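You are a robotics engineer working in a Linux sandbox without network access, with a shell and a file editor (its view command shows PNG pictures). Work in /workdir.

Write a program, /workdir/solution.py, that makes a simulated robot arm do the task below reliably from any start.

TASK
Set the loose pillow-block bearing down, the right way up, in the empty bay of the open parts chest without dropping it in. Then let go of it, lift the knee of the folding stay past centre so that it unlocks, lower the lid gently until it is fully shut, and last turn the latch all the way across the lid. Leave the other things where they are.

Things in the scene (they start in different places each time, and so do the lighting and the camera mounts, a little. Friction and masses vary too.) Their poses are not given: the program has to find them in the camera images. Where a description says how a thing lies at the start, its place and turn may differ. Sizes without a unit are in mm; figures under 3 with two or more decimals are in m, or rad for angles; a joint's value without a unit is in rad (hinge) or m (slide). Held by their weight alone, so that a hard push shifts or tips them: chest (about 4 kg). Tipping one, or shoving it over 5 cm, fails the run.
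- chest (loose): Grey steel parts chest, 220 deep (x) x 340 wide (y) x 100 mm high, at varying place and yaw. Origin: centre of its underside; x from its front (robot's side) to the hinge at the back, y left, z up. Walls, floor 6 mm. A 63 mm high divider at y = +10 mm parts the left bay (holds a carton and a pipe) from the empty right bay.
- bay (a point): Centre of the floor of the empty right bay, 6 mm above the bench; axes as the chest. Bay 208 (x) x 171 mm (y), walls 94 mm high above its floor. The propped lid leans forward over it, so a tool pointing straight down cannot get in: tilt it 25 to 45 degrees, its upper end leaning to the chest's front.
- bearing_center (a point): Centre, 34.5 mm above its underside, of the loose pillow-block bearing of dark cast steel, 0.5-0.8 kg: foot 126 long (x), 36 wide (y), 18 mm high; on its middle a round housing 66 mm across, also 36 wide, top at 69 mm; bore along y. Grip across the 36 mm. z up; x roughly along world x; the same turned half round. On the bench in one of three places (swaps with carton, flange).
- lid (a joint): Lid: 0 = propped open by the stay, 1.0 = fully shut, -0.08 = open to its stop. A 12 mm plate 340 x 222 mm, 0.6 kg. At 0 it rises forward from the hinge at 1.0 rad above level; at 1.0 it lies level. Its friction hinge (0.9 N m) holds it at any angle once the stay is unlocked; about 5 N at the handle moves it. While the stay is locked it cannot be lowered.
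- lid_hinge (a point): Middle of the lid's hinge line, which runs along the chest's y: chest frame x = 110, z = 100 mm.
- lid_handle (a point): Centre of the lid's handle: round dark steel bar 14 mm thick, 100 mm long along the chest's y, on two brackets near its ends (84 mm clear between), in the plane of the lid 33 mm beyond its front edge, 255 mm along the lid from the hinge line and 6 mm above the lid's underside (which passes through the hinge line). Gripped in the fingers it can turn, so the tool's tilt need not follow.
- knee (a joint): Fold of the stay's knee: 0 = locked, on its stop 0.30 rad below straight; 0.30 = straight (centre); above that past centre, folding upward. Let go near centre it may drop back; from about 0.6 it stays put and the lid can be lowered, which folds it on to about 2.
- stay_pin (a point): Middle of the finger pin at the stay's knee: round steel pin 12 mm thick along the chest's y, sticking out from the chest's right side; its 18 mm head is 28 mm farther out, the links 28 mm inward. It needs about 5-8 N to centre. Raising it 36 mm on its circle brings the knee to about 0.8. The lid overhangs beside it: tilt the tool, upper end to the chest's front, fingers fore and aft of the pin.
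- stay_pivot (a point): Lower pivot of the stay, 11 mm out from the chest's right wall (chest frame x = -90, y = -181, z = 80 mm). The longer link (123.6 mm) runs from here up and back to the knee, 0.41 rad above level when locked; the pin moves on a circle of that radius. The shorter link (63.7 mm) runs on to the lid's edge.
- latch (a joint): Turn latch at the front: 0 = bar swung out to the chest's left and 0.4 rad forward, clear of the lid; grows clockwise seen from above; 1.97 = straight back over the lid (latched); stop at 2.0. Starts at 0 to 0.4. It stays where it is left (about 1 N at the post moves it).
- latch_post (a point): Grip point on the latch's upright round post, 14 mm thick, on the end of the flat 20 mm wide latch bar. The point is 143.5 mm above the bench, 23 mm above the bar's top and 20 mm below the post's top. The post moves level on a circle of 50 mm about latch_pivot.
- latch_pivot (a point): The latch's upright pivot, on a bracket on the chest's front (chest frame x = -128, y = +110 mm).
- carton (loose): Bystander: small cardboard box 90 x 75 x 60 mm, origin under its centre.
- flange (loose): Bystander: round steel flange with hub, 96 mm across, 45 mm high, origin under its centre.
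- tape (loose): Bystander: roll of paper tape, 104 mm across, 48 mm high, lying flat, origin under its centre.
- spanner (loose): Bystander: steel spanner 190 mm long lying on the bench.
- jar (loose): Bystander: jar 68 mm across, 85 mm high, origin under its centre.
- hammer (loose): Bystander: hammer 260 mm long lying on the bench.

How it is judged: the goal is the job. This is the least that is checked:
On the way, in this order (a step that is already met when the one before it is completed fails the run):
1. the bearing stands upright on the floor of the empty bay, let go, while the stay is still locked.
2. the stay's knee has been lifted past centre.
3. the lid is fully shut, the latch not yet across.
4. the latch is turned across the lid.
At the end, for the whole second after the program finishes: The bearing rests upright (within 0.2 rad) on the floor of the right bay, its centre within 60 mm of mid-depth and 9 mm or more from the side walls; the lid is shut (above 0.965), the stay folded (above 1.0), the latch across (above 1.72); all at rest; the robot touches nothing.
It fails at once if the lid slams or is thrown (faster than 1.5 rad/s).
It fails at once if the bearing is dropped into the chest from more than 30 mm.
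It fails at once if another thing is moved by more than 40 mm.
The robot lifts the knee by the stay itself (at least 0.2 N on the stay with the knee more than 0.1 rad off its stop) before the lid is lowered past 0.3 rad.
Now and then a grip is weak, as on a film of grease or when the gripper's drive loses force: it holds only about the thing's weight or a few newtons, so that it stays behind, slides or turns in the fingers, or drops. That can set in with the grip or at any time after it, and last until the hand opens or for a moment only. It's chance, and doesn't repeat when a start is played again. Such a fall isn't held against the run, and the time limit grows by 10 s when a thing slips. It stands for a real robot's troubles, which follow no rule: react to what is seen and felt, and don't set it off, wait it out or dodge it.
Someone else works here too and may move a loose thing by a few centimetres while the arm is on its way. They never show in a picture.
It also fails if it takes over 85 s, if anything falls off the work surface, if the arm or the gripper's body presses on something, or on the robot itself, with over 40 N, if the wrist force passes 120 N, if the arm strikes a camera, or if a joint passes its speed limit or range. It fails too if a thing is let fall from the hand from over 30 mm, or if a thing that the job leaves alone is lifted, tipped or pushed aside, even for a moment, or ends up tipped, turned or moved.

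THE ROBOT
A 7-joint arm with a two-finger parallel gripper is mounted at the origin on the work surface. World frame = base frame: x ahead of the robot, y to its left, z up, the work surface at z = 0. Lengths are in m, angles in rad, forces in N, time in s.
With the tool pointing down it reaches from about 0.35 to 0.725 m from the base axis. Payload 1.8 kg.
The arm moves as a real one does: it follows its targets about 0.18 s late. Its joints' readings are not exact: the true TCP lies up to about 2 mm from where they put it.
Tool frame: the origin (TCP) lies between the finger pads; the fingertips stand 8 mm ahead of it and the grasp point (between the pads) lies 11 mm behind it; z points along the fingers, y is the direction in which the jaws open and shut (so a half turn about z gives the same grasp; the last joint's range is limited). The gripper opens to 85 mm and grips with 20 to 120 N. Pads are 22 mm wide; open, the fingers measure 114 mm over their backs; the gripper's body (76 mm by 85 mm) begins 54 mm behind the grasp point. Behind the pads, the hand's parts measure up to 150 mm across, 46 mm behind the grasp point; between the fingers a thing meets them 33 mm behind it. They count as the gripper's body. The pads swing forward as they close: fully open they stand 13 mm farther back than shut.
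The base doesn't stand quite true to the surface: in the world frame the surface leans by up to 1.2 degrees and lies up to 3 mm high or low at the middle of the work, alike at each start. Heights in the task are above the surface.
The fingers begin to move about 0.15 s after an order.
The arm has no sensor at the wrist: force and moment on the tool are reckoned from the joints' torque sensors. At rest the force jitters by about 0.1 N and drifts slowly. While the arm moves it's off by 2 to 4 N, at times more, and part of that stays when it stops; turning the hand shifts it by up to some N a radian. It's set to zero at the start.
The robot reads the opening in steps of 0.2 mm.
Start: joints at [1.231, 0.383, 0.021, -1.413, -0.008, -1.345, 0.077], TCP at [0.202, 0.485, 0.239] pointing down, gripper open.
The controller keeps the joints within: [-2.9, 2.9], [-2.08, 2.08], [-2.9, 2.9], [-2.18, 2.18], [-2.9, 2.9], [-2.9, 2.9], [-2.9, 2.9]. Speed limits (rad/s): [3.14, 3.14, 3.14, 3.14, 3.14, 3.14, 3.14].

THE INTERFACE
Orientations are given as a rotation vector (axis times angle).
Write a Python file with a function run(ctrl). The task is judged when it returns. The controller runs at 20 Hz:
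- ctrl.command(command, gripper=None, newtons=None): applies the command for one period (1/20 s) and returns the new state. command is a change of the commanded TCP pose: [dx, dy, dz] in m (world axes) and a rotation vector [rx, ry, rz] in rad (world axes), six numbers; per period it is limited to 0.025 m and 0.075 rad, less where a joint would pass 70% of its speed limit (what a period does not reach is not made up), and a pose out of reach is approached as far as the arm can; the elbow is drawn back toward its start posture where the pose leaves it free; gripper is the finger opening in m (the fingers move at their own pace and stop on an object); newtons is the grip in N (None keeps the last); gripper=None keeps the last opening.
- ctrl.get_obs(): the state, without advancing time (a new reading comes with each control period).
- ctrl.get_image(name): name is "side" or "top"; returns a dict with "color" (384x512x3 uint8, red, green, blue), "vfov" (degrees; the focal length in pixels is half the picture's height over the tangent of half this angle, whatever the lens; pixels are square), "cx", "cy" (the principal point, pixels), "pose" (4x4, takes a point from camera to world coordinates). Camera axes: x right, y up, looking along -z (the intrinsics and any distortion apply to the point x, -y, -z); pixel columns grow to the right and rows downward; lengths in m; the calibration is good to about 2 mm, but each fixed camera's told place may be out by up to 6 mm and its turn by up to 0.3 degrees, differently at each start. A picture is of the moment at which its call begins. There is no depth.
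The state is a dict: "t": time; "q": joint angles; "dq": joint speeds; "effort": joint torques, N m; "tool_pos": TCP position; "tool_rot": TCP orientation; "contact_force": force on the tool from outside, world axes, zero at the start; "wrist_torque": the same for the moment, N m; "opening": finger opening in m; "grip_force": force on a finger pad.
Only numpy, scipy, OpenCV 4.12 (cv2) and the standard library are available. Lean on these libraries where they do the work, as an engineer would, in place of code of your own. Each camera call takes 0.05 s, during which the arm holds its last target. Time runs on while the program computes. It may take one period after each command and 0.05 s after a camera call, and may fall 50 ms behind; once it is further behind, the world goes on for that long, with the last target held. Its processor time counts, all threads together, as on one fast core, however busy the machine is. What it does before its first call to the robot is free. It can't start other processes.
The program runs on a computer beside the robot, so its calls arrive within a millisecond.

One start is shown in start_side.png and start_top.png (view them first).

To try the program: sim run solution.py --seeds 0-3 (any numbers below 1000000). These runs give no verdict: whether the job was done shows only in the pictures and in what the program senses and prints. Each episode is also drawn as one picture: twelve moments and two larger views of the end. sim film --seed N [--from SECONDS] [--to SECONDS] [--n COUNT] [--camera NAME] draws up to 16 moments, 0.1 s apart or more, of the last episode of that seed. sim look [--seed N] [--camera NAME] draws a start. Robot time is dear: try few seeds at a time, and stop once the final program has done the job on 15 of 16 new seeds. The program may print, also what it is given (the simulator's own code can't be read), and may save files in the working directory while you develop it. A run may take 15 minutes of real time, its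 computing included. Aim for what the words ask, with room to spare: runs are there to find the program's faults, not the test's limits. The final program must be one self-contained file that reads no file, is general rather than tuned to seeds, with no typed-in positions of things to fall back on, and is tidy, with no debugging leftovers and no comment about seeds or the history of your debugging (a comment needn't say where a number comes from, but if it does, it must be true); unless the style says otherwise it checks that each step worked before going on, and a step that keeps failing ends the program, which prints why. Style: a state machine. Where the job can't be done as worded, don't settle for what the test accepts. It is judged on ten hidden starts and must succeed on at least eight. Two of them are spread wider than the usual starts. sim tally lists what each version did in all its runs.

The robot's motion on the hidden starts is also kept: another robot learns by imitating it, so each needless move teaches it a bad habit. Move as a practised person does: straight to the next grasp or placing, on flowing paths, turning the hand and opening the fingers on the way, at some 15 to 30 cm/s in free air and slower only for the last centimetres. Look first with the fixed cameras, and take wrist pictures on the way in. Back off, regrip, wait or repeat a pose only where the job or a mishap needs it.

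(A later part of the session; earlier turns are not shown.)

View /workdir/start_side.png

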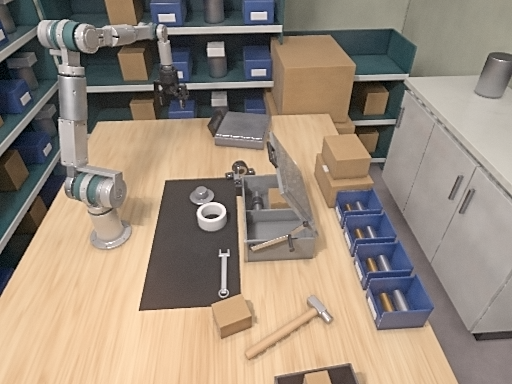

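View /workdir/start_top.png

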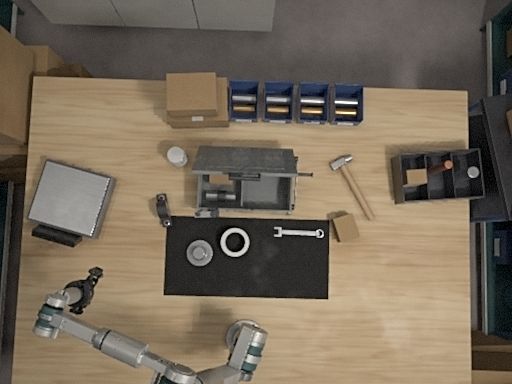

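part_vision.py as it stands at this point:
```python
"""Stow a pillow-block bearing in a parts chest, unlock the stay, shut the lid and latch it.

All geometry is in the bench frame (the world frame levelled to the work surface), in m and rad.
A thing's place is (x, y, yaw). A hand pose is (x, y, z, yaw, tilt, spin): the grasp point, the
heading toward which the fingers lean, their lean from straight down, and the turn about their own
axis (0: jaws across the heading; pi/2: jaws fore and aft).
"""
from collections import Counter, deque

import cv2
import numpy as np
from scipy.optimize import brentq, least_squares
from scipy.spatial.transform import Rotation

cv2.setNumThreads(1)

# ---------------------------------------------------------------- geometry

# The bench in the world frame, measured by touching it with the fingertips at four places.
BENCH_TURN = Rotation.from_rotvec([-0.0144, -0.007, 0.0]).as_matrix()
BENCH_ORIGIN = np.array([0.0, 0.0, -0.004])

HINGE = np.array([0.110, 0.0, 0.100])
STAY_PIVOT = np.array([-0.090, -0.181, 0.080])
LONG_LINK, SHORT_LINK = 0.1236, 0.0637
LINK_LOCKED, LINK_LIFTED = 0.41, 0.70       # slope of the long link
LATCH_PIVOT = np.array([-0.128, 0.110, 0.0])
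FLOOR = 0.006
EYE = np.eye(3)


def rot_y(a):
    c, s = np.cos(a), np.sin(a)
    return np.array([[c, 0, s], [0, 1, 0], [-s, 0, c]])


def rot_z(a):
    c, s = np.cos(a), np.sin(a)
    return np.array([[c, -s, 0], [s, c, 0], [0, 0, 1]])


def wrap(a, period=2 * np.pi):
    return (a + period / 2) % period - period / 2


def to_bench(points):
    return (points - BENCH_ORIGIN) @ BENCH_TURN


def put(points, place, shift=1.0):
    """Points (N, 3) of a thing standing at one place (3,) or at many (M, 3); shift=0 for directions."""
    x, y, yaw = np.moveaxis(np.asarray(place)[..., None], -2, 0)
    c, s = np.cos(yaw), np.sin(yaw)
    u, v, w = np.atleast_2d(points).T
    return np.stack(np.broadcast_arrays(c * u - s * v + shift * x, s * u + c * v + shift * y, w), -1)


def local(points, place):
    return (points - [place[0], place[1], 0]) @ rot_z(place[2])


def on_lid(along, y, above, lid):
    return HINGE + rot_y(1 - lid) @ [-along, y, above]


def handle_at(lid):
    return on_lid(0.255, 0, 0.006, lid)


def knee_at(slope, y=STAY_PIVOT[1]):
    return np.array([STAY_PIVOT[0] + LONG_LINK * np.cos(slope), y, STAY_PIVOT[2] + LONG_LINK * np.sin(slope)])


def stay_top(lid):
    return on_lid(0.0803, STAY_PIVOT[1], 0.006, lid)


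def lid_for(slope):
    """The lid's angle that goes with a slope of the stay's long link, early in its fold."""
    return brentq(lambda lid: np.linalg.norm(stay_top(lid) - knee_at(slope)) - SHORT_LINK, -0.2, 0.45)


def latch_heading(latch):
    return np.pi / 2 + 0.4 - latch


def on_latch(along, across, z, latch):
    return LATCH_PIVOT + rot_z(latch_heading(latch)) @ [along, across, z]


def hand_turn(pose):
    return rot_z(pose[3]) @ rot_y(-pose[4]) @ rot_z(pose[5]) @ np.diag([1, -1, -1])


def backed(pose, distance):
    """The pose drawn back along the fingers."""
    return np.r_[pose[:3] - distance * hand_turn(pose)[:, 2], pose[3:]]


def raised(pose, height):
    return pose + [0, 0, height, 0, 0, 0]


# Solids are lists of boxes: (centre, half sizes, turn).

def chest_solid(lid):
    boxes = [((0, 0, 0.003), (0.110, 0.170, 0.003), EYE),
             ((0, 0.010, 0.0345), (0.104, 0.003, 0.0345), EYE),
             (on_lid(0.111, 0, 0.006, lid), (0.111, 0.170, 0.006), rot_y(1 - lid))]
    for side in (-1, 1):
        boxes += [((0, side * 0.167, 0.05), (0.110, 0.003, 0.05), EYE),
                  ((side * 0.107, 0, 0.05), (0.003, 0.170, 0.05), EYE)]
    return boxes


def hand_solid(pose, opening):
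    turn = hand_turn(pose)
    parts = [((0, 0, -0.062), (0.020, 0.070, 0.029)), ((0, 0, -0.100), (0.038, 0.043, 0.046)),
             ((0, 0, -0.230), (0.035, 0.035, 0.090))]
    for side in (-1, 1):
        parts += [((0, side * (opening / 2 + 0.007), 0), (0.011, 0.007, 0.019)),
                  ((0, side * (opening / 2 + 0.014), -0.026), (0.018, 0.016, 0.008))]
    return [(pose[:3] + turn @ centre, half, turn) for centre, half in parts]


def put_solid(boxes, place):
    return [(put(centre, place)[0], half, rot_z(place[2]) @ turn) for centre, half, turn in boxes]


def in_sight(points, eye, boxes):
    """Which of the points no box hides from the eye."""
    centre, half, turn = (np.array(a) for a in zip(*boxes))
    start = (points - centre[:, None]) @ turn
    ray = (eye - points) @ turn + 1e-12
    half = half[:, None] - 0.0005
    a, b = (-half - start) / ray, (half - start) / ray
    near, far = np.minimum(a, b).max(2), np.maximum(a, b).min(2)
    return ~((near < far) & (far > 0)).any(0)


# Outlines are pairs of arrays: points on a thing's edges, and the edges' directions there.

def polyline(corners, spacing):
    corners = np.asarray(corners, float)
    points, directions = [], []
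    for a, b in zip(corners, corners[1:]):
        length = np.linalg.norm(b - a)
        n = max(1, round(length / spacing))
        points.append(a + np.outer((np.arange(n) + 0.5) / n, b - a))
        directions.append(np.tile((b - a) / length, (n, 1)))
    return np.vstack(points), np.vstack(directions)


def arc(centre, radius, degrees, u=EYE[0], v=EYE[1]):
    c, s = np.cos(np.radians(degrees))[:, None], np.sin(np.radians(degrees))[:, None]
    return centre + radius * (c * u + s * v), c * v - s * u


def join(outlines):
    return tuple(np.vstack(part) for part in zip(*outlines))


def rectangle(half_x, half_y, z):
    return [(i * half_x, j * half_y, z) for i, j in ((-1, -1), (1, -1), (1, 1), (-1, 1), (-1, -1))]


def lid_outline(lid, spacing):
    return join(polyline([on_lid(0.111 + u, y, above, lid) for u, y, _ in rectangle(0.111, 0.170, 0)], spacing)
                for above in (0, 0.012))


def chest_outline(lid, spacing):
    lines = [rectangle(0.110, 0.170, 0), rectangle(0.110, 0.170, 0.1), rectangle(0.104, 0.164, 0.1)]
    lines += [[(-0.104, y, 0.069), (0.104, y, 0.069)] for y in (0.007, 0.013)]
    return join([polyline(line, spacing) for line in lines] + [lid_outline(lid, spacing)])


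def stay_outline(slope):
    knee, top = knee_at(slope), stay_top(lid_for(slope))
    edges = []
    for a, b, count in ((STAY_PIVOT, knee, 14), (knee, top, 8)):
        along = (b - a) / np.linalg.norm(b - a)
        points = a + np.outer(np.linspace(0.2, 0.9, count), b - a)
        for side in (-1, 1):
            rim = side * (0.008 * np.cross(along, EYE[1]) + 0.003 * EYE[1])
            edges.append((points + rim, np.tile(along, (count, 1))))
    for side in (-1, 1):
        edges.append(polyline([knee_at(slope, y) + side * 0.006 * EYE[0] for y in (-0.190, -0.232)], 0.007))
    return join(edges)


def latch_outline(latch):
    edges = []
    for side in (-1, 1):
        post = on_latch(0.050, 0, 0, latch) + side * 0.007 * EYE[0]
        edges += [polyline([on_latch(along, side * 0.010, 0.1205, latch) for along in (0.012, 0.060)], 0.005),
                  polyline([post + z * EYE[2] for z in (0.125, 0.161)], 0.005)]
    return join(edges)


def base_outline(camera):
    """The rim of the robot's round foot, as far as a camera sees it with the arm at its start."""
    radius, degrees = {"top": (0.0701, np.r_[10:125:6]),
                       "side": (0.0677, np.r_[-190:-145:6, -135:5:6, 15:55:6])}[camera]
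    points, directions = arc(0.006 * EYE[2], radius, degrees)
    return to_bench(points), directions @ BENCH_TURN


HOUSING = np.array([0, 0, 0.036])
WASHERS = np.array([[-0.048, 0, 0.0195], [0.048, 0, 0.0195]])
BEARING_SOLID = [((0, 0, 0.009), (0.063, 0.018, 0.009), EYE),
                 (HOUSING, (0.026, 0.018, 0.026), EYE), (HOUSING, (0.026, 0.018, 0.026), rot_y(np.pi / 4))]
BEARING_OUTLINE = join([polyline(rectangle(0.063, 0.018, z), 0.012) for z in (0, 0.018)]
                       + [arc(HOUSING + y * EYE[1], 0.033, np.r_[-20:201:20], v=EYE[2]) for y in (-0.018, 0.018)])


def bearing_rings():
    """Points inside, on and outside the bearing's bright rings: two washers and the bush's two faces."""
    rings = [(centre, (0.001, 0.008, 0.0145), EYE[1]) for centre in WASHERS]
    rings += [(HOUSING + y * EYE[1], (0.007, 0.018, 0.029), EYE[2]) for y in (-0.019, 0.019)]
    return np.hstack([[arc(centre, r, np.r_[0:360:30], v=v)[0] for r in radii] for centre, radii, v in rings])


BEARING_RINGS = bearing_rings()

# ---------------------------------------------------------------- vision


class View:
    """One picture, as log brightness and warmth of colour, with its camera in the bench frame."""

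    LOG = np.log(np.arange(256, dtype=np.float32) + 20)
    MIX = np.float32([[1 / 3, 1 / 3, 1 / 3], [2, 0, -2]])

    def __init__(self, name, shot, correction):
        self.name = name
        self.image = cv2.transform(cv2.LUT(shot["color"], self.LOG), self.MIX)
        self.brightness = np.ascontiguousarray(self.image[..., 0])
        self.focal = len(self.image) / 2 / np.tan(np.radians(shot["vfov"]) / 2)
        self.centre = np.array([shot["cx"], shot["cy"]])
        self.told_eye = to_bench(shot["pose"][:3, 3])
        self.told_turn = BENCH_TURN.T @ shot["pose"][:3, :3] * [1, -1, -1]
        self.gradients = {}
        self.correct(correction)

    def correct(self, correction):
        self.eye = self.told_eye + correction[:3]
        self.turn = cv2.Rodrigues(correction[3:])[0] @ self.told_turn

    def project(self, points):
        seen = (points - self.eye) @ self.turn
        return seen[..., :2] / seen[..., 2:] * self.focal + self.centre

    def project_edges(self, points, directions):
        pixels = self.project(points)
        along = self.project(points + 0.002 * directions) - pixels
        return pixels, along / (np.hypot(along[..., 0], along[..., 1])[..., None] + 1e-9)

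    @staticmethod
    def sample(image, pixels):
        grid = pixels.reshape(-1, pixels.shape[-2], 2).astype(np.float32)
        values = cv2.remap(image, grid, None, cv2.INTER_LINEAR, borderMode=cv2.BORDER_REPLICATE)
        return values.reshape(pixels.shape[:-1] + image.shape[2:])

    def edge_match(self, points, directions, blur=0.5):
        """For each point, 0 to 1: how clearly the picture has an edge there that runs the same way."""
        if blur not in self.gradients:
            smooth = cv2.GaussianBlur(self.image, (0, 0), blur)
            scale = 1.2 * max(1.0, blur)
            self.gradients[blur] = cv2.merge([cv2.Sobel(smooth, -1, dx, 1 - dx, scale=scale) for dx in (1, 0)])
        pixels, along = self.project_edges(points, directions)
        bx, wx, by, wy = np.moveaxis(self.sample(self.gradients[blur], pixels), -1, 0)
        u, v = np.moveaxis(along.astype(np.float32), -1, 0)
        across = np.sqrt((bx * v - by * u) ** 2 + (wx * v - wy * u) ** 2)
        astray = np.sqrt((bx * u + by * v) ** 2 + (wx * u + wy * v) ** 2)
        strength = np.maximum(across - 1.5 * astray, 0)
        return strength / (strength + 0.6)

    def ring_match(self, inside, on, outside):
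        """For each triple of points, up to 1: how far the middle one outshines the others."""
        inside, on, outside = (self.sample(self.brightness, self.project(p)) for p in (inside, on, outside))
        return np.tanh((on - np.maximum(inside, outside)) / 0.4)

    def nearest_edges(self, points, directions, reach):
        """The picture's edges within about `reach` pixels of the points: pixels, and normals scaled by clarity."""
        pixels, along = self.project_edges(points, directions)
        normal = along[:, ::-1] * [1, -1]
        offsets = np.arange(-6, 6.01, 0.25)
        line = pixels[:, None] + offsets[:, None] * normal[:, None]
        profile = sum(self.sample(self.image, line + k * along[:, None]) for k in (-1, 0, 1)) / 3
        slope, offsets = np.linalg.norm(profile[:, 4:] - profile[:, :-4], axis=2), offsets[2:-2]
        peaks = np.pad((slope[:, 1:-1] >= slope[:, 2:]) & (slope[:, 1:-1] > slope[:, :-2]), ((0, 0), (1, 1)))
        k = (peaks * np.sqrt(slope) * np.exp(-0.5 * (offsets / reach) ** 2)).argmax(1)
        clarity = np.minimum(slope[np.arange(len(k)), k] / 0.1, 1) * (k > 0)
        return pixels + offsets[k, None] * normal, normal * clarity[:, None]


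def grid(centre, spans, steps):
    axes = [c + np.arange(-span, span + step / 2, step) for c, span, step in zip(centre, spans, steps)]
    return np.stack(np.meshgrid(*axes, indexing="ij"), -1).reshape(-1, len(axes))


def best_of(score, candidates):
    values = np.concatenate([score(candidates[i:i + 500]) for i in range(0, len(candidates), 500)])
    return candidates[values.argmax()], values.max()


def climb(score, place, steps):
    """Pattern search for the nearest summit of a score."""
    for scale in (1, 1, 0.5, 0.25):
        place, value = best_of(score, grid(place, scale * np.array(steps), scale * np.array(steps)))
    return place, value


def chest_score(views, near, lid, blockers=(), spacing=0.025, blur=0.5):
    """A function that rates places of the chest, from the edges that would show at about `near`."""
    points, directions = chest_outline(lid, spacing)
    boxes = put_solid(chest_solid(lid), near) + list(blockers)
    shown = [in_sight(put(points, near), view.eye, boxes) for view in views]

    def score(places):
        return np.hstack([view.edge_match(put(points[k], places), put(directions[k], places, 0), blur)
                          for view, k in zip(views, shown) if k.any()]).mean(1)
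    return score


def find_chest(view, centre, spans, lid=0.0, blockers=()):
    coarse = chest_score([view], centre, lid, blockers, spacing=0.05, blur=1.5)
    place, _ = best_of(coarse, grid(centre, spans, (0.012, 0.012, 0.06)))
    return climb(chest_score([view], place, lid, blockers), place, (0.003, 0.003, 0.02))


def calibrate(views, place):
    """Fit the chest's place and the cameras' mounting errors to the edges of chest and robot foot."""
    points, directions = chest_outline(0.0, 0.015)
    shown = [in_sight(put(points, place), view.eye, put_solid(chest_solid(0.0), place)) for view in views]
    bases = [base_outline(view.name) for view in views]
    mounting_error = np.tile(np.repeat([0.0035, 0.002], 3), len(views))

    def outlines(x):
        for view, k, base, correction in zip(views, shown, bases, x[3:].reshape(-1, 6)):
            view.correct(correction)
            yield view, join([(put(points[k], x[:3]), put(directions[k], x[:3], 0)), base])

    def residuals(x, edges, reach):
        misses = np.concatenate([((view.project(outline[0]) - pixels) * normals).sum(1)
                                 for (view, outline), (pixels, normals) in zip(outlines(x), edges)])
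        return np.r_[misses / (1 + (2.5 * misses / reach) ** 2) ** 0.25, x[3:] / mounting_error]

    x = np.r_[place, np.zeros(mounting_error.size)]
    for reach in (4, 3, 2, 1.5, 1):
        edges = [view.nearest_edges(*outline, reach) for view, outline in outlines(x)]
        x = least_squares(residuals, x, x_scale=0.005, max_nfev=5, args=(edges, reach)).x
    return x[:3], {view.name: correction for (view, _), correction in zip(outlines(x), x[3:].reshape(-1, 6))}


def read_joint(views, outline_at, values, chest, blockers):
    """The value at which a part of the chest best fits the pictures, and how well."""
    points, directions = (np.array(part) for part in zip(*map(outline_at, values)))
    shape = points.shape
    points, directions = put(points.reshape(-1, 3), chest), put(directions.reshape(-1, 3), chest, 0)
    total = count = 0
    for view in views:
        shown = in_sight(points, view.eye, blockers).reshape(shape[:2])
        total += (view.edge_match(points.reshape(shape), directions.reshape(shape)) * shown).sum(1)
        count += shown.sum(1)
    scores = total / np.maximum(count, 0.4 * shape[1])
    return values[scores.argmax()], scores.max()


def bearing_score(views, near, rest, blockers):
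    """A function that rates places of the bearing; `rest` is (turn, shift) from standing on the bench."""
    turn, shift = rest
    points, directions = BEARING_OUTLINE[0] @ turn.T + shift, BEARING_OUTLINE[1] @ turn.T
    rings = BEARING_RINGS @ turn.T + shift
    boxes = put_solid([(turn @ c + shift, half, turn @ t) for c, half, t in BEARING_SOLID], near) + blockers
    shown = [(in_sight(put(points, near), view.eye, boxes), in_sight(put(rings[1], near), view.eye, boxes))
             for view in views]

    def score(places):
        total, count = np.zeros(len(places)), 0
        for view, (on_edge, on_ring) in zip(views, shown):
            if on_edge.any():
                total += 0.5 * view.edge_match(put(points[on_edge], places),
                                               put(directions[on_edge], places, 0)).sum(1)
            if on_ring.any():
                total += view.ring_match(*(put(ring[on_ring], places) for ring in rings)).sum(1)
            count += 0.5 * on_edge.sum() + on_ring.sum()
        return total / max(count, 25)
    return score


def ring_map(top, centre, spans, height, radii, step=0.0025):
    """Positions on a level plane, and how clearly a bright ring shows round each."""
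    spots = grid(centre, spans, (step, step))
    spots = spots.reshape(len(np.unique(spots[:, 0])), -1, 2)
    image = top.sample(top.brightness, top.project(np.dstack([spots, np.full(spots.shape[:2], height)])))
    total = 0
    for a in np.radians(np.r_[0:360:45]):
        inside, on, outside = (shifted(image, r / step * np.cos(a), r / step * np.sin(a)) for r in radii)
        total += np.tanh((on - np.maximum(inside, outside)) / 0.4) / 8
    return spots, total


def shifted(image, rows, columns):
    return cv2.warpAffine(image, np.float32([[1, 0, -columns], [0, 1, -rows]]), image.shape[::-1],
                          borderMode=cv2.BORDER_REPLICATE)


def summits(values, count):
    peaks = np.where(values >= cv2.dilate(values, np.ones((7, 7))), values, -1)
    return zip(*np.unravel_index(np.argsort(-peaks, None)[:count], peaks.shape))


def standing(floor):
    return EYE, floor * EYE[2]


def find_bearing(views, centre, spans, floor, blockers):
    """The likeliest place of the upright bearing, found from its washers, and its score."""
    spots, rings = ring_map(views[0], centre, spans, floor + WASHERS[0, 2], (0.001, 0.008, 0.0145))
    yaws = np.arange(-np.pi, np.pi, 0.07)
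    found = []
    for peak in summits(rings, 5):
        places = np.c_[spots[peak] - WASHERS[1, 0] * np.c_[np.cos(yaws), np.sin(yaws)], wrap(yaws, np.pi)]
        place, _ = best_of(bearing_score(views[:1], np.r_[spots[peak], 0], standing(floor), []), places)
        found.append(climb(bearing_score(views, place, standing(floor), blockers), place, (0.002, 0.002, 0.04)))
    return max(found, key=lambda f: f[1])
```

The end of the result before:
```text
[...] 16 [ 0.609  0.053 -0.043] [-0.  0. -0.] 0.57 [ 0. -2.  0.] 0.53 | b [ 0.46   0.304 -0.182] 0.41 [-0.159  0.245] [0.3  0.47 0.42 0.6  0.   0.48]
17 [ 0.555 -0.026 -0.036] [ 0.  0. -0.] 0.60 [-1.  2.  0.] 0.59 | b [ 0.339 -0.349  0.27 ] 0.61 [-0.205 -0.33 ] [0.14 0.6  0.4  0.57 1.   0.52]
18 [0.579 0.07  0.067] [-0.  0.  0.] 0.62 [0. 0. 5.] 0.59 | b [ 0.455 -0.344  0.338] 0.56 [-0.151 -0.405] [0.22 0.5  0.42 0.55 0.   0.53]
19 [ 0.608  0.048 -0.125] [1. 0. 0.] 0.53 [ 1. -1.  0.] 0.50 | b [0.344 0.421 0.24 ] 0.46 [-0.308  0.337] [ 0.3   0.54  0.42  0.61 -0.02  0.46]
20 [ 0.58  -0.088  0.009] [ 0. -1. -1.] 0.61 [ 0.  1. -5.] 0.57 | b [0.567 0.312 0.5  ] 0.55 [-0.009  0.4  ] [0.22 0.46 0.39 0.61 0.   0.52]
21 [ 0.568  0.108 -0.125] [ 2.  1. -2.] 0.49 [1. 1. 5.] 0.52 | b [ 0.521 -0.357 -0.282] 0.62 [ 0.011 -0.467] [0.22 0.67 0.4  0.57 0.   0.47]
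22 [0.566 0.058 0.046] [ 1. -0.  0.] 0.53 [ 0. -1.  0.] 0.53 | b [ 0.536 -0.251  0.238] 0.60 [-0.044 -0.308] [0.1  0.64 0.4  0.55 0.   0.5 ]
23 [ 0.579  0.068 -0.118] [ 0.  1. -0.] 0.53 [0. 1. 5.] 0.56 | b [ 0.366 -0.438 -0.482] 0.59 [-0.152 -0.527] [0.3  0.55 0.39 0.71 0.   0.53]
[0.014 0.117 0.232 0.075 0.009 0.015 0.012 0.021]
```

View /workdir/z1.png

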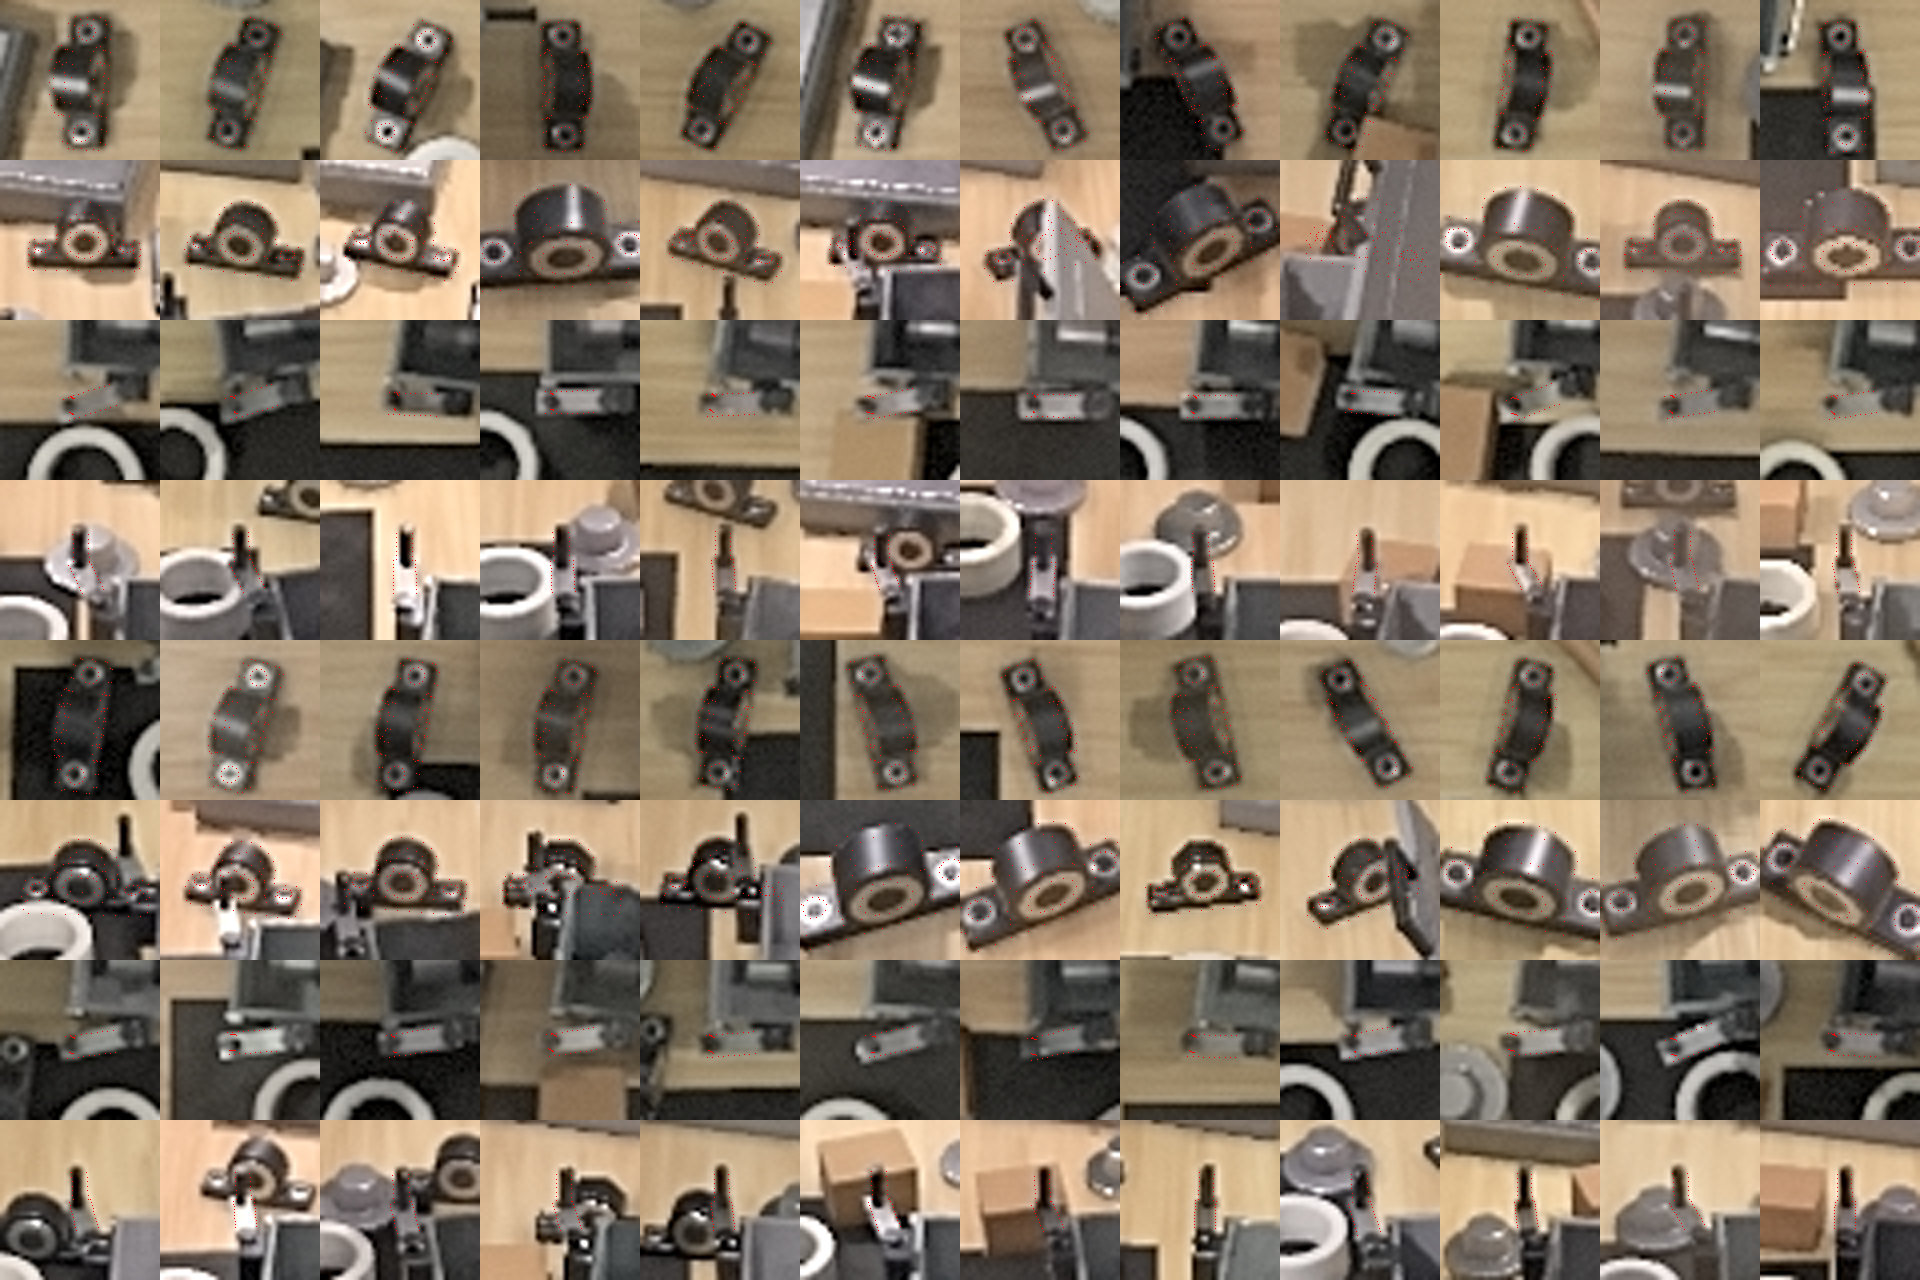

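```bash
cd /workdir; python3 - <<'E'
s=open('part_vision.py').read()
s=s.replace('''def chest_outline(lid''','''def raised_lid_outline(lid):
    """The edges that tell the lid's angle: its top face's front half, and the handle."""
    top = [on_lid(along, y, 0.012, lid) for along, y in ((0.1, -0.17), (0.222, -0.17), (0.222, 0.17), (0.1, 0.17))]
    bar = [[handle_at(lid) + (side * 0.007, y, 0) for y in (-0.04, 0.04)] for side in (-1, 1)]
    return join([polyline(top[:2], 0.008), polyline(top[1:3], 0.02), polyline(top[2:], 0.008)]
                + [polyline(line, 0.01) for line in bar])


def chest_outline(lid''')
open('part_vision.py','w').write(s)
E
cat > part_motion.py <<'E'


# ---------------------------------------------------------------- motion

PERIOD = 0.05
FAST, BRISK, SLOW, CREEP = 0.25, 0.15, 0.07, 0.025      # m/s
TURN_RATE = 1.1                                         # rad/s
TCP_AHEAD = 0.011                                       # of the grasp point
SHOULDER = np.array([0, 0, 0.2136])                     # these two are fitted to the robot's readings
WRIST_BEHIND = 0.290                                    # of the grasp point
MIN_REACH = 0.39                                        # shoulder to wrist, just short of the elbow's limit


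class Mishap(Exception):
    """A step did not work; `state` is where to go on."""

    def __init__(self, reason, state=None):
        super().__init__(reason)
        self.state = state


def reach(pose):
    return np.linalg.norm(backed(pose, WRIST_BEHIND)[:3] - SHOULDER)


def lifted_into_reach(pose):
    x, y, z = backed(pose, WRIST_BEHIND)[:3] - SHOULDER
    return raised(pose, max(0.0, np.sqrt(max(0.0, (MIN_REACH + 0.005) ** 2 - x * x - y * y)) - max(z, 0.0)))


def tilted_into_reach(pose):
    pose = pose.copy()
    while reach(pose) < MIN_REACH and pose[4] > -0.3:
        pose[4] -= 0.005
    return pose


class Arm:
    """Streams a queue of hand poses to the robot, smoothed so that successive moves blend."""

    BLEND = np.hanning(10)[1:-1] / np.hanning(10).sum()

    def __init__(self, ctrl):
        self.ctrl = ctrl
        self.read(ctrl.get_obs())
        self.end = np.r_[self.position, 0, 0, np.arctan2(self.turn[1, 0], self.turn[0, 0])]
        self.plan = deque()
        self.recent = deque([self.end] * len(self.BLEND), len(self.BLEND))
        self.aimed = deque([self.end] * 7, 7)
        self.sent = self.position, self.turn
        self.trim = np.zeros(6)
        self.clock = self.obs["t"]
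        self.order = None, None
        self.bias = np.zeros(3)
        self.free()

    def read(self, obs):
        self.obs = obs
        self.opening = obs["opening"]
        self.turn = BENCH_TURN.T @ cv2.Rodrigues(np.array(obs["tool_rot"]))[0]
        self.position = to_bench(obs["tool_pos"]) - TCP_AHEAD * self.turn[:, 2]

    @property
    def pose(self):
        """Where the hand is now; the angles are those aimed at one lag ago."""
        return np.r_[self.position, self.aimed[3][3:]]

    @property
    def force(self):
        return self.obs["contact_force"] - self.bias

    def tare(self):
        self.bias = np.array(self.obs["contact_force"])

    def fingers(self, opening, newtons=None):
        self.order = opening, newtons

    def free(self, limit=25.0):
        """Track the path exactly, and take a force above the limit for a collision."""
        self.limit, self.yielding = limit, None

    def comply(self, directions, limit=35.0):
        """Give way to forces along the directions(), as the mechanism in the fingers demands."""
        self.limit, self.yielding = limit, directions

    def move(self, goal, speed, keep_reach=False):
        """Queue a straight move."""
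        start = self.end
        change = goal - start
        angle = Rotation.from_matrix(hand_turn(goal) @ hand_turn(start).T).magnitude()
        steps = int(np.ceil(max(np.linalg.norm(change[:3]) / speed, angle / TURN_RATE) / PERIOD))
        poses = (start + change * k / steps for k in range(1, steps + 1))
        self.follow(map(lifted_into_reach, poses) if keep_reach else poses)

    def follow(self, poses):
        """Queue one pose for each period."""
        for pose in poses:
            self.plan.append(pose)
            self.end = pose

    def stop(self, pose=None):
        """Drop the queue, and stay at the pose last aimed at or at the one given."""
        self.end = self.aimed[-1] if pose is None else pose
        self.plan.clear()
        self.recent.extend([self.end] * len(self.recent))

    def halt(self):
        """Stay where the hand is, which takes the load off whatever it has run into."""
        self.stop(self.pose)

    @property
    def busy(self):
        return bool(self.plan) or np.abs(self.aimed[-4] - self.end).max() > 0.001

    def tick(self):
        missed = min(round((self.ctrl.get_obs()["t"] - self.clock) / PERIOD), len(self.aimed))
        self.aimed.extend([self.aimed[-1]] * missed)
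        for _ in range(2 if missed else 1):
            self.recent.append(self.plan.popleft() if self.plan else self.end)
        aim = self.BLEND @ np.array(self.recent)
        self.aimed.append(aim)
        self.send(aim[:3] + self.trim[:3], cv2.Rodrigues(self.trim[3:])[0] @ hand_turn(aim))
        if np.linalg.norm(self.force) > self.limit:
            self.halt()
            raise Mishap(f"the hand met a force of {np.linalg.norm(self.force):.0f} N")
        if self.yielding:
            self.give_way()
        else:
            self.correct_drift()

    def send(self, position, turn):
        old_position, old_turn = self.sent
        spin = cv2.Rodrigues(turn @ old_turn.T)[0].ravel()
        spin *= min(1.0, 0.074 / (np.linalg.norm(spin) + 1e-9))
        shift = position - old_position
        shift *= min(1.0, 0.024 / (np.linalg.norm(shift) + 1e-9))
        turn = cv2.Rodrigues(spin)[0] @ old_turn
        self.sent = old_position + shift, turn
        shift += TCP_AHEAD * (turn - old_turn)[:, 2]
        self.read(self.ctrl.command(np.r_[BENCH_TURN @ shift, BENCH_TURN @ spin], *self.order))
        self.clock = self.obs["t"]

    def correct_drift(self):
        """Make up for commands that the controller cut short."""
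        due = np.mean(list(self.aimed)[:-1], axis=0)
        error = np.r_[due[:3] - self.position, cv2.Rodrigues(hand_turn(due) @ self.turn.T)[0].ravel()]
        self.trim += 1.2 * PERIOD * np.clip(error, -0.04, 0.04)

    def give_way(self):
        for direction in self.yielding():
            load = self.force @ direction
            shift = np.r_[direction * 0.0005 * PERIOD * (load - np.clip(load, -3, 3)), 0, 0, 0]
            self.end = self.end + shift
            for poses in (self.plan, self.recent):
                for _ in range(len(poses)):
                    poses.append(poses.popleft() + shift)

    def run(self, until=lambda: False, check=lambda: None):
        """Work off the queue; True if the condition came about first."""
        while not until():
            if not self.busy:
                return False
            self.tick()
            check()
        return True

    def run_to(self, pose, within, check=lambda: None):
        self.run(lambda: np.linalg.norm(self.position - pose[:3]) < within, check)

    def grip(self, width, newtons):
        """Close the fingers; True if they stop on something of about this width."""
        self.fingers(0.0, newtons)
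        openings = []
        while len(openings) < 6 or (openings[-3] - openings[-1] > 0.0005 and len(openings) < 30):
            self.tick()
            openings.append(self.opening)
        return abs(self.opening - width) < 0.006

    def release(self, opening):
        self.fingers(opening)
        for _ in range(20):
            self.tick()
            if self.opening > opening - 0.005:
                break
E
cat > part_job.py <<'E'


# ---------------------------------------------------------------- the job

GRIP_HEIGHT = 0.052         # on the bearing's housing, straight above its centre of mass
BEARING_GAP, BAR_GAP = 0.056, 0.036      # finger openings on the way in
BAY_Y = -0.072              # a little toward the low divider, which leaves the knuckles more room
CARRY_HEIGHT = 0.232        # of the grasp point, for the bearing's foot to clear the latch post
FORE_AFT = np.pi / 2
MAX_TRIES = 4


class Job:
    """The state machine. Each state does one step, checks it, and returns the next state."""

    def __init__(self, ctrl):
        self.ctrl = ctrl
        self.arm = Arm(ctrl)
        self.corrections = {"top": np.zeros(6), "side": np.zeros(6)}
        self.chest = self.bearing = self.grasp = None
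        self.slope, self.lid, self.latch = LINK_LOCKED, 0.0, 0.2

    def run(self):
        state, failures = self.survey, Counter()
        while state:
            print('%.2f' % self.arm.obs['t'], state.__name__)  # DEV
            try:
                state = state()
            except Mishap as mishap:
                failures[state] += 1
                print(f"{state.__name__}: {mishap}")
                return

    # ---- helpers

    def at_chest(self, point, tilt, spin=0.0):
        return np.r_[put(point, self.chest)[0], self.chest[2], tilt, spin]

    def along_chest(self, *directions):
        return put(np.array(directions), self.chest, 0)

    def look(self):
        """A picture from each camera without stopping the arm, and the hand as it was in them."""
        views = []
        for name, correction in self.corrections.items():
            views.append(View(name, self.ctrl.get_image(name), correction))
            if self.arm.busy:
                self.arm.tick()
            if name == "top":
                hand = hand_solid(self.arm.pose, self.arm.opening)
        return views, hand

    def blockers(self, hand):
        return put_solid(chest_solid(self.lid), self.chest) + hand

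    def chest_moved(self, views, hand):
        place, score = climb(chest_score(views, self.chest, self.lid, hand), self.chest, (0.003, 0.003, 0.02))
        print('  chest', ((place - self.chest) * 1000).round(), round(score, 2))  # DEV
        return False

    def holding(self, width, what):
        def check():
            if self.arm.opening < width - 0.006:
                raise Mishap(f"{what} slipped out of the fingers")
        return check

    # ---- states

    def survey(self):
        views, _ = self.look()
        place, score = find_chest(views[0], (0.58, 0, 0), (0.132, 0.264, 0.48))
        self.chest, self.corrections = calibrate(views, place)
        self.latch, _ = read_joint(views, latch_outline, np.arange(-0.04, 0.5, 0.02), self.chest, self.blockers([]))
        self.bearing, score = find_bearing(views, (0.5, 0), (0.27, 0.65), 0.0, self.blockers([]))
        print('  ', self.chest.round(3), self.latch, self.bearing.round(3), score)  # DEV
        return self.grasp_bearing

    def grasp_bearing(self):
        arm = self.arm
        self.grasp = grasp = tilted_into_reach(np.r_[self.bearing[:2], GRIP_HEIGHT, self.bearing[2], np.radians(30), 0])
        hover = backed(grasp, 0.09)
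        arm.fingers(BEARING_GAP)
        if local(grasp[:3], self.chest)[1] < 0:
            arm.move(self.at_chest((-0.14, -0.20, 0.19), grasp[4]), FAST, keep_reach=True)
        arm.move(hover, FAST, keep_reach=True)
        arm.move(backed(grasp, 0.02), BRISK)
        arm.move(grasp, SLOW)
        for distance in (0.14, 0.07):
            arm.run_to(grasp, distance)
            views, hand = self.look()
            place, score = climb(bearing_score(views, self.bearing, standing(0), self.blockers(hand)), self.bearing,
                                 (0.002, 0.002, 0.04))
            print('  bearing', ((place - self.bearing) * 1000).round(), round(score, 2))  # DEV
        arm.tare()
        arm.free(14)
        arm.run()
        arm.comply(lambda: [arm.turn[:, 1]])
        if not arm.grip(0.036, 80):
            raise Mishap("the fingers did not close on the bearing")
        arm.free()
        return self.stow_bearing

    def stow_bearing(self):
        arm, held = self.arm, self.holding(0.036, "the bearing")
        tilt = max(self.grasp[4], np.radians(20))
        arm.move(raised(arm.end, 0.07), BRISK)
        if local(self.grasp[:3], self.chest)[1] > 0:
            route = [(-0.09, 0.21, CARRY_HEIGHT), (-0.085, 0.06, CARRY_HEIGHT)]
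        else:
            route = [(-0.08, -0.26, 0.195), (-0.07, -0.17, 0.195)]
        for point in route + [(-0.028, BAY_Y, 0.175)]:
            arm.move(self.at_chest(point, tilt), FAST, keep_reach=True)
        goal = self.at_chest((0, BAY_Y, FLOOR + GRIP_HEIGHT), tilt)
        arm.move(raised(goal, 0.025), BRISK)
        arm.move(raised(goal, 0.008), SLOW)
        arm.move(raised(goal, -0.008), CREEP)
        arm.run_to(goal, 0.21, held)
        self.chest_moved(*self.look())
        arm.run_to(goal, 0.06, held)
        arm.tare()
        arm.comply(lambda: [])
        landed = arm.run(lambda: arm.force[2] > 7, held)
        print('  landed', landed, ((arm.position - goal[:3]) * 1000).round(1))  # DEV
        arm.halt()
        arm.release(BEARING_GAP)
        arm.free()
        arm.tare()
        return self.unlock_stay

    def unlock_stay(self):
        arm = self.arm
        grip = tilted_into_reach(self.at_chest(knee_at(self.slope, -0.211), np.radians(38), FORE_AFT))
        arm.move(backed(arm.end, 0.06), BRISK)
        top = self.at_chest((-0.07, BAY_Y, 0.18), arm.end[4], 0.3)
        arm.move(top, FAST, keep_reach=True)
        arm.move(self.at_chest((-0.05, -0.20, 0.195), grip[4], 1.4), FAST, keep_reach=True)
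        arm.move(backed(grip, 0.05), FAST)
        arm.move(backed(grip, 0.015), BRISK)
        arm.move(grip, SLOW)
        arm.run_to(top, 0.04)
        arm.fingers(BAR_GAP)
        views, hand = self.look()
        near = np.r_[put((0, BAY_Y, 0), self.chest)[0, :2], self.chest[2]]
        place, score = climb(bearing_score(views, near, standing(FLOOR), self.blockers(hand)), near, (0.003, 0.003, 0.04))
        print('  in bay', ((place - near) * 1000).round(), round(score, 2))  # DEV
        self.chest_moved(views, hand)
        arm.run_to(grip, 0.04)
        arm.tare()
        arm.free(14)
        arm.run()
        arm.comply(lambda: [arm.turn[:, 1]])
        if not arm.grip(0.012, 40):
            raise Mishap("the fingers did not close on the stay's pin")
        print('  pin', ((arm.position - grip[:3]) @ arm.turn * 1000).round(1))  # DEV
        pivot = put(STAY_PIVOT, self.chest)[0]

        def radial():
            x, _, z = local(arm.position, self.chest) - STAY_PIVOT
            return self.along_chest(np.array([x, 0, z]) / np.hypot(x, z), EYE[1])
        arm.comply(radial)
        start = arm.end
        for slope in np.linspace(self.slope, LINK_LIFTED, 16)[1:]:
            shift = self.along_chest(knee_at(slope) - knee_at(self.slope))[0]
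            arm.follow([start + np.r_[shift, 0, 0, 0]])
        arm.run(check=self.holding(0.012, "the stay's pin"))
        arm.release(0.030)
        arm.free()
        self.slope = LINK_LIFTED
        self.lid = lid_for(self.slope)
        return self.shut_lid

    def handle_pose(self, lid):
        return tilted_into_reach(self.at_chest(handle_at(lid), np.radians(33) * (1 - lid ** 2), FORE_AFT))

    def shut_lid(self):
        arm = self.arm
        arm.move(backed(arm.end, 0.04), BRISK)
        via = self.at_chest((-0.10, -0.19, 0.28), np.radians(33), FORE_AFT)
        arm.move(via, FAST)
        arm.move(backed(self.handle_pose(self.lid), 0.06), FAST)
        arm.run_to(via, 0.03)
        arm.fingers(BAR_GAP)
        views, hand = self.look()
        print('  slope', read_joint(views[1:], stay_outline, np.arange(0.395, 0.75, 0.015), self.chest, hand))  # DEV
        arm.tick()
        print('  lid', self.lid, read_joint(views, raised_lid_outline, np.arange(-0.06, 0.4, 0.01), self.chest, hand))  # DEV
        self.chest_moved(views, hand)
        grip = backed(self.handle_pose(self.lid), 0.003)
        arm.move(backed(grip, 0.015), BRISK)
        arm.move(grip, SLOW)
        arm.run_to(grip, 0.04)
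        arm.tare()
        arm.free(14)
        arm.run()
        arm.comply(lambda: [arm.turn[:, 1]])
        if not arm.grip(0.014, 25):
            raise Mishap("the fingers did not close on the handle")
        print('  handle', ((arm.position - grip[:3]) @ arm.turn * 1000).round(1))  # DEV

        def radial():
            x, _, z = local(arm.position, self.chest) - HINGE
            return self.along_chest(np.array([x, 0, z]) / np.hypot(x, z), EYE[1])
        arm.comply(radial)
        offset = arm.end - self.handle_pose(self.lid)
        arm.follow(self.handle_pose(lid) + offset for lid in np.r_[self.lid:0.9:0.025, 0.9:0.97:0.012, 0.97:1.08:0.005])
        held = self.holding(0.014, "the handle")
        arm.run(lambda: arm.position[2] < handle_at(0.93)[2], held)
        shut = arm.run(lambda: arm.force[2] > 12, held)
        print('  shut', shut, ((arm.position - self.handle_pose(1.0)[:3]) * 1000).round(1))  # DEV
        arm.halt()
        arm.release(0.026)
        arm.free()
        arm.tare()
        self.lid = 1.0
        return self.turn_latch

    def post_pose(self, latch):
        return self.at_chest(on_latch(0.050, 0, 0.150, latch), 0.0, latch_heading(latch))

    def turn_latch(self):
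        arm = self.arm
        grip = self.post_pose(self.latch)
        arm.move(raised(arm.end, 0.05), BRISK)
        arm.move(raised(grip, 0.06), FAST)
        arm.move(raised(grip, 0.015), BRISK)
        arm.move(grip, SLOW)
        arm.run(lambda: arm.position[2] > 0.15)
        arm.fingers(BAR_GAP)
        views, hand = self.look()
        print('  lid', read_joint(views[1:], raised_lid_outline, np.arange(0.7, 1.03, 0.01), self.chest, hand))  # DEV
        print('  latch', read_joint(views, latch_outline, np.arange(-0.04, 2.05, 0.04), self.chest, hand))  # DEV
        self.chest_moved(views, hand)
        arm.run_to(grip, 0.04)
        arm.tare()
        arm.free(14)
        arm.run()
        arm.comply(lambda: [arm.turn[:, 1]])
        if not arm.grip(0.014, 20):
            raise Mishap("the fingers did not close on the latch post")
        print('  post', ((arm.position - grip[:3]) @ arm.turn * 1000).round(1))  # DEV
        arm.comply(lambda: [arm.turn[:, 0], arm.turn[:, 2]])
        offset = arm.end - grip
        arm.follow(self.post_pose(latch) + offset for latch in np.linspace(self.latch, 1.96, 32)[1:])
        arm.run(check=self.holding(0.014, "the latch post"))
        arm.release(0.030)
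        arm.free()
        arm.move(raised(arm.end, 0.07), BRISK)
        arm.run()
        views, hand = self.look()
        print('  latch', read_joint(views, latch_outline, np.arange(-0.04, 2.05, 0.04), self.chest, hand))  # DEV
        self.chest_moved(views, hand)
        return None


def run(ctrl):
    Job(ctrl).run()
E
cat > harness.py <<'E'


_run = run
def run(ctrl):
    import pickle, time, traceback
    class Spy:
        def __init__(s): s.L=[]; s.I=[]; s.job=None
        def get_obs(s): return ctrl.get_obs()
        def command(s,c,g=None,n=None):
            g,n=HOOK(s,ctrl,g,n)
            o=ctrl.command(c,g,n); a=s.job.arm
            s.L.append((o,np.array(c),g,a.aimed[-1].copy(),a.position.copy(),a.trim.copy(),a.bias.copy(),None if s.job.chest is None else s.job.chest.copy())); return o
        def get_image(s,n):
            o=ctrl.get_obs(); i=ctrl.get_image(n); s.I.append((o['t'],n,i,s.job.arm.pose,s.job.arm.opening)); return i
    s=Spy(); s.job=Job(s)
    try: s.job.run()
    except Exception: traceback.print_exc(file=__import__('sys').stdout)
    f='/workdir/logs/l_%d.pkl'%time.time_ns()
    pickle.dump((s.L,s.I,s.job.chest,s.job.corrections),open(f,'wb')); print('LOG',f)
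def HOOK(s,ctrl,g,n): return g,n
E
cat > go.sh <<'E'
#!/bin/bash
# usage: go.sh seeds [hookfile]
cd /workdir; mkdir -p logs
cat part_vision.py part_motion.py part_job.py harness.py $2 > dev.py
sim run dev.py --seeds $1 > out.txt
python3 - <<'P'
import re,os
t=open('out.txt').read()
for b in re.split(r'(?m)^(?=seed \d+: )',t):
    m=re.match(r'seed (\d+):.*?LOG (\S+)',b,re.S)
    if m: os.rename(m[2],f'logs/{m[1]}.pkl')
print(re.sub(r'np.float64\(([-\d]+\.\d{0,3})[\de-]*\)',r'\1',re.sub(r'.*LOG.*\n','',t)))
P
E
chmod +x go.sh; ./go.sh 0
```

```text
seed 0: ran (26.31 s, 0.31 s of it while the program computed)
  peaks (forces smoothed over 0.04 s; joint_speed as a share of its limit): {'wrist_N': 21.86, 'joint_speed': 0.58}
  printed:
    0.00 survey
       [ 0.595 -0.029 -0.041] 0.04 [ 0.538  0.458 -0.033] 0.4538412133041693
    0.00 grasp_bearing
      bearing [  0.   1. -10.] 0.43
      bearing [  0.   1. -10.] 0.44
    3.26 stow_bearing
      chest [ 1.  1. -5.] 0.55
      landed True [ 2.9  2.8 -0. ]
    8.11 unlock_stay
      in bay [  3.  -1. -30.] 0.33
      chest [ 1.  1. -5.] 0.58
      pin [ 2.3 -0.8  2.8]
    12.96 shut_lid
      slope (0.725, 0.466)
      lid 0.05806497676227114 (0.070, 0.542)
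      chest [ 0.  1. 15.] 0.55
      handle [-0.3 -1.6  0.6]
      shut True [-3.1 -1.7 -1.2]
    19.16 turn_latch
      lid (0.990, 0.629)
      latch (0.04, 0.434)
      chest [ 1.  1. 10.] 0.55
      post [-0.5 -1.7  0.4]
      latch (2.0, 0.604)
      chest [ 1.  0. 20.] 0.54
seed 0 drawn, picture: /workdir/pics/film_27_0.png
1 run
```

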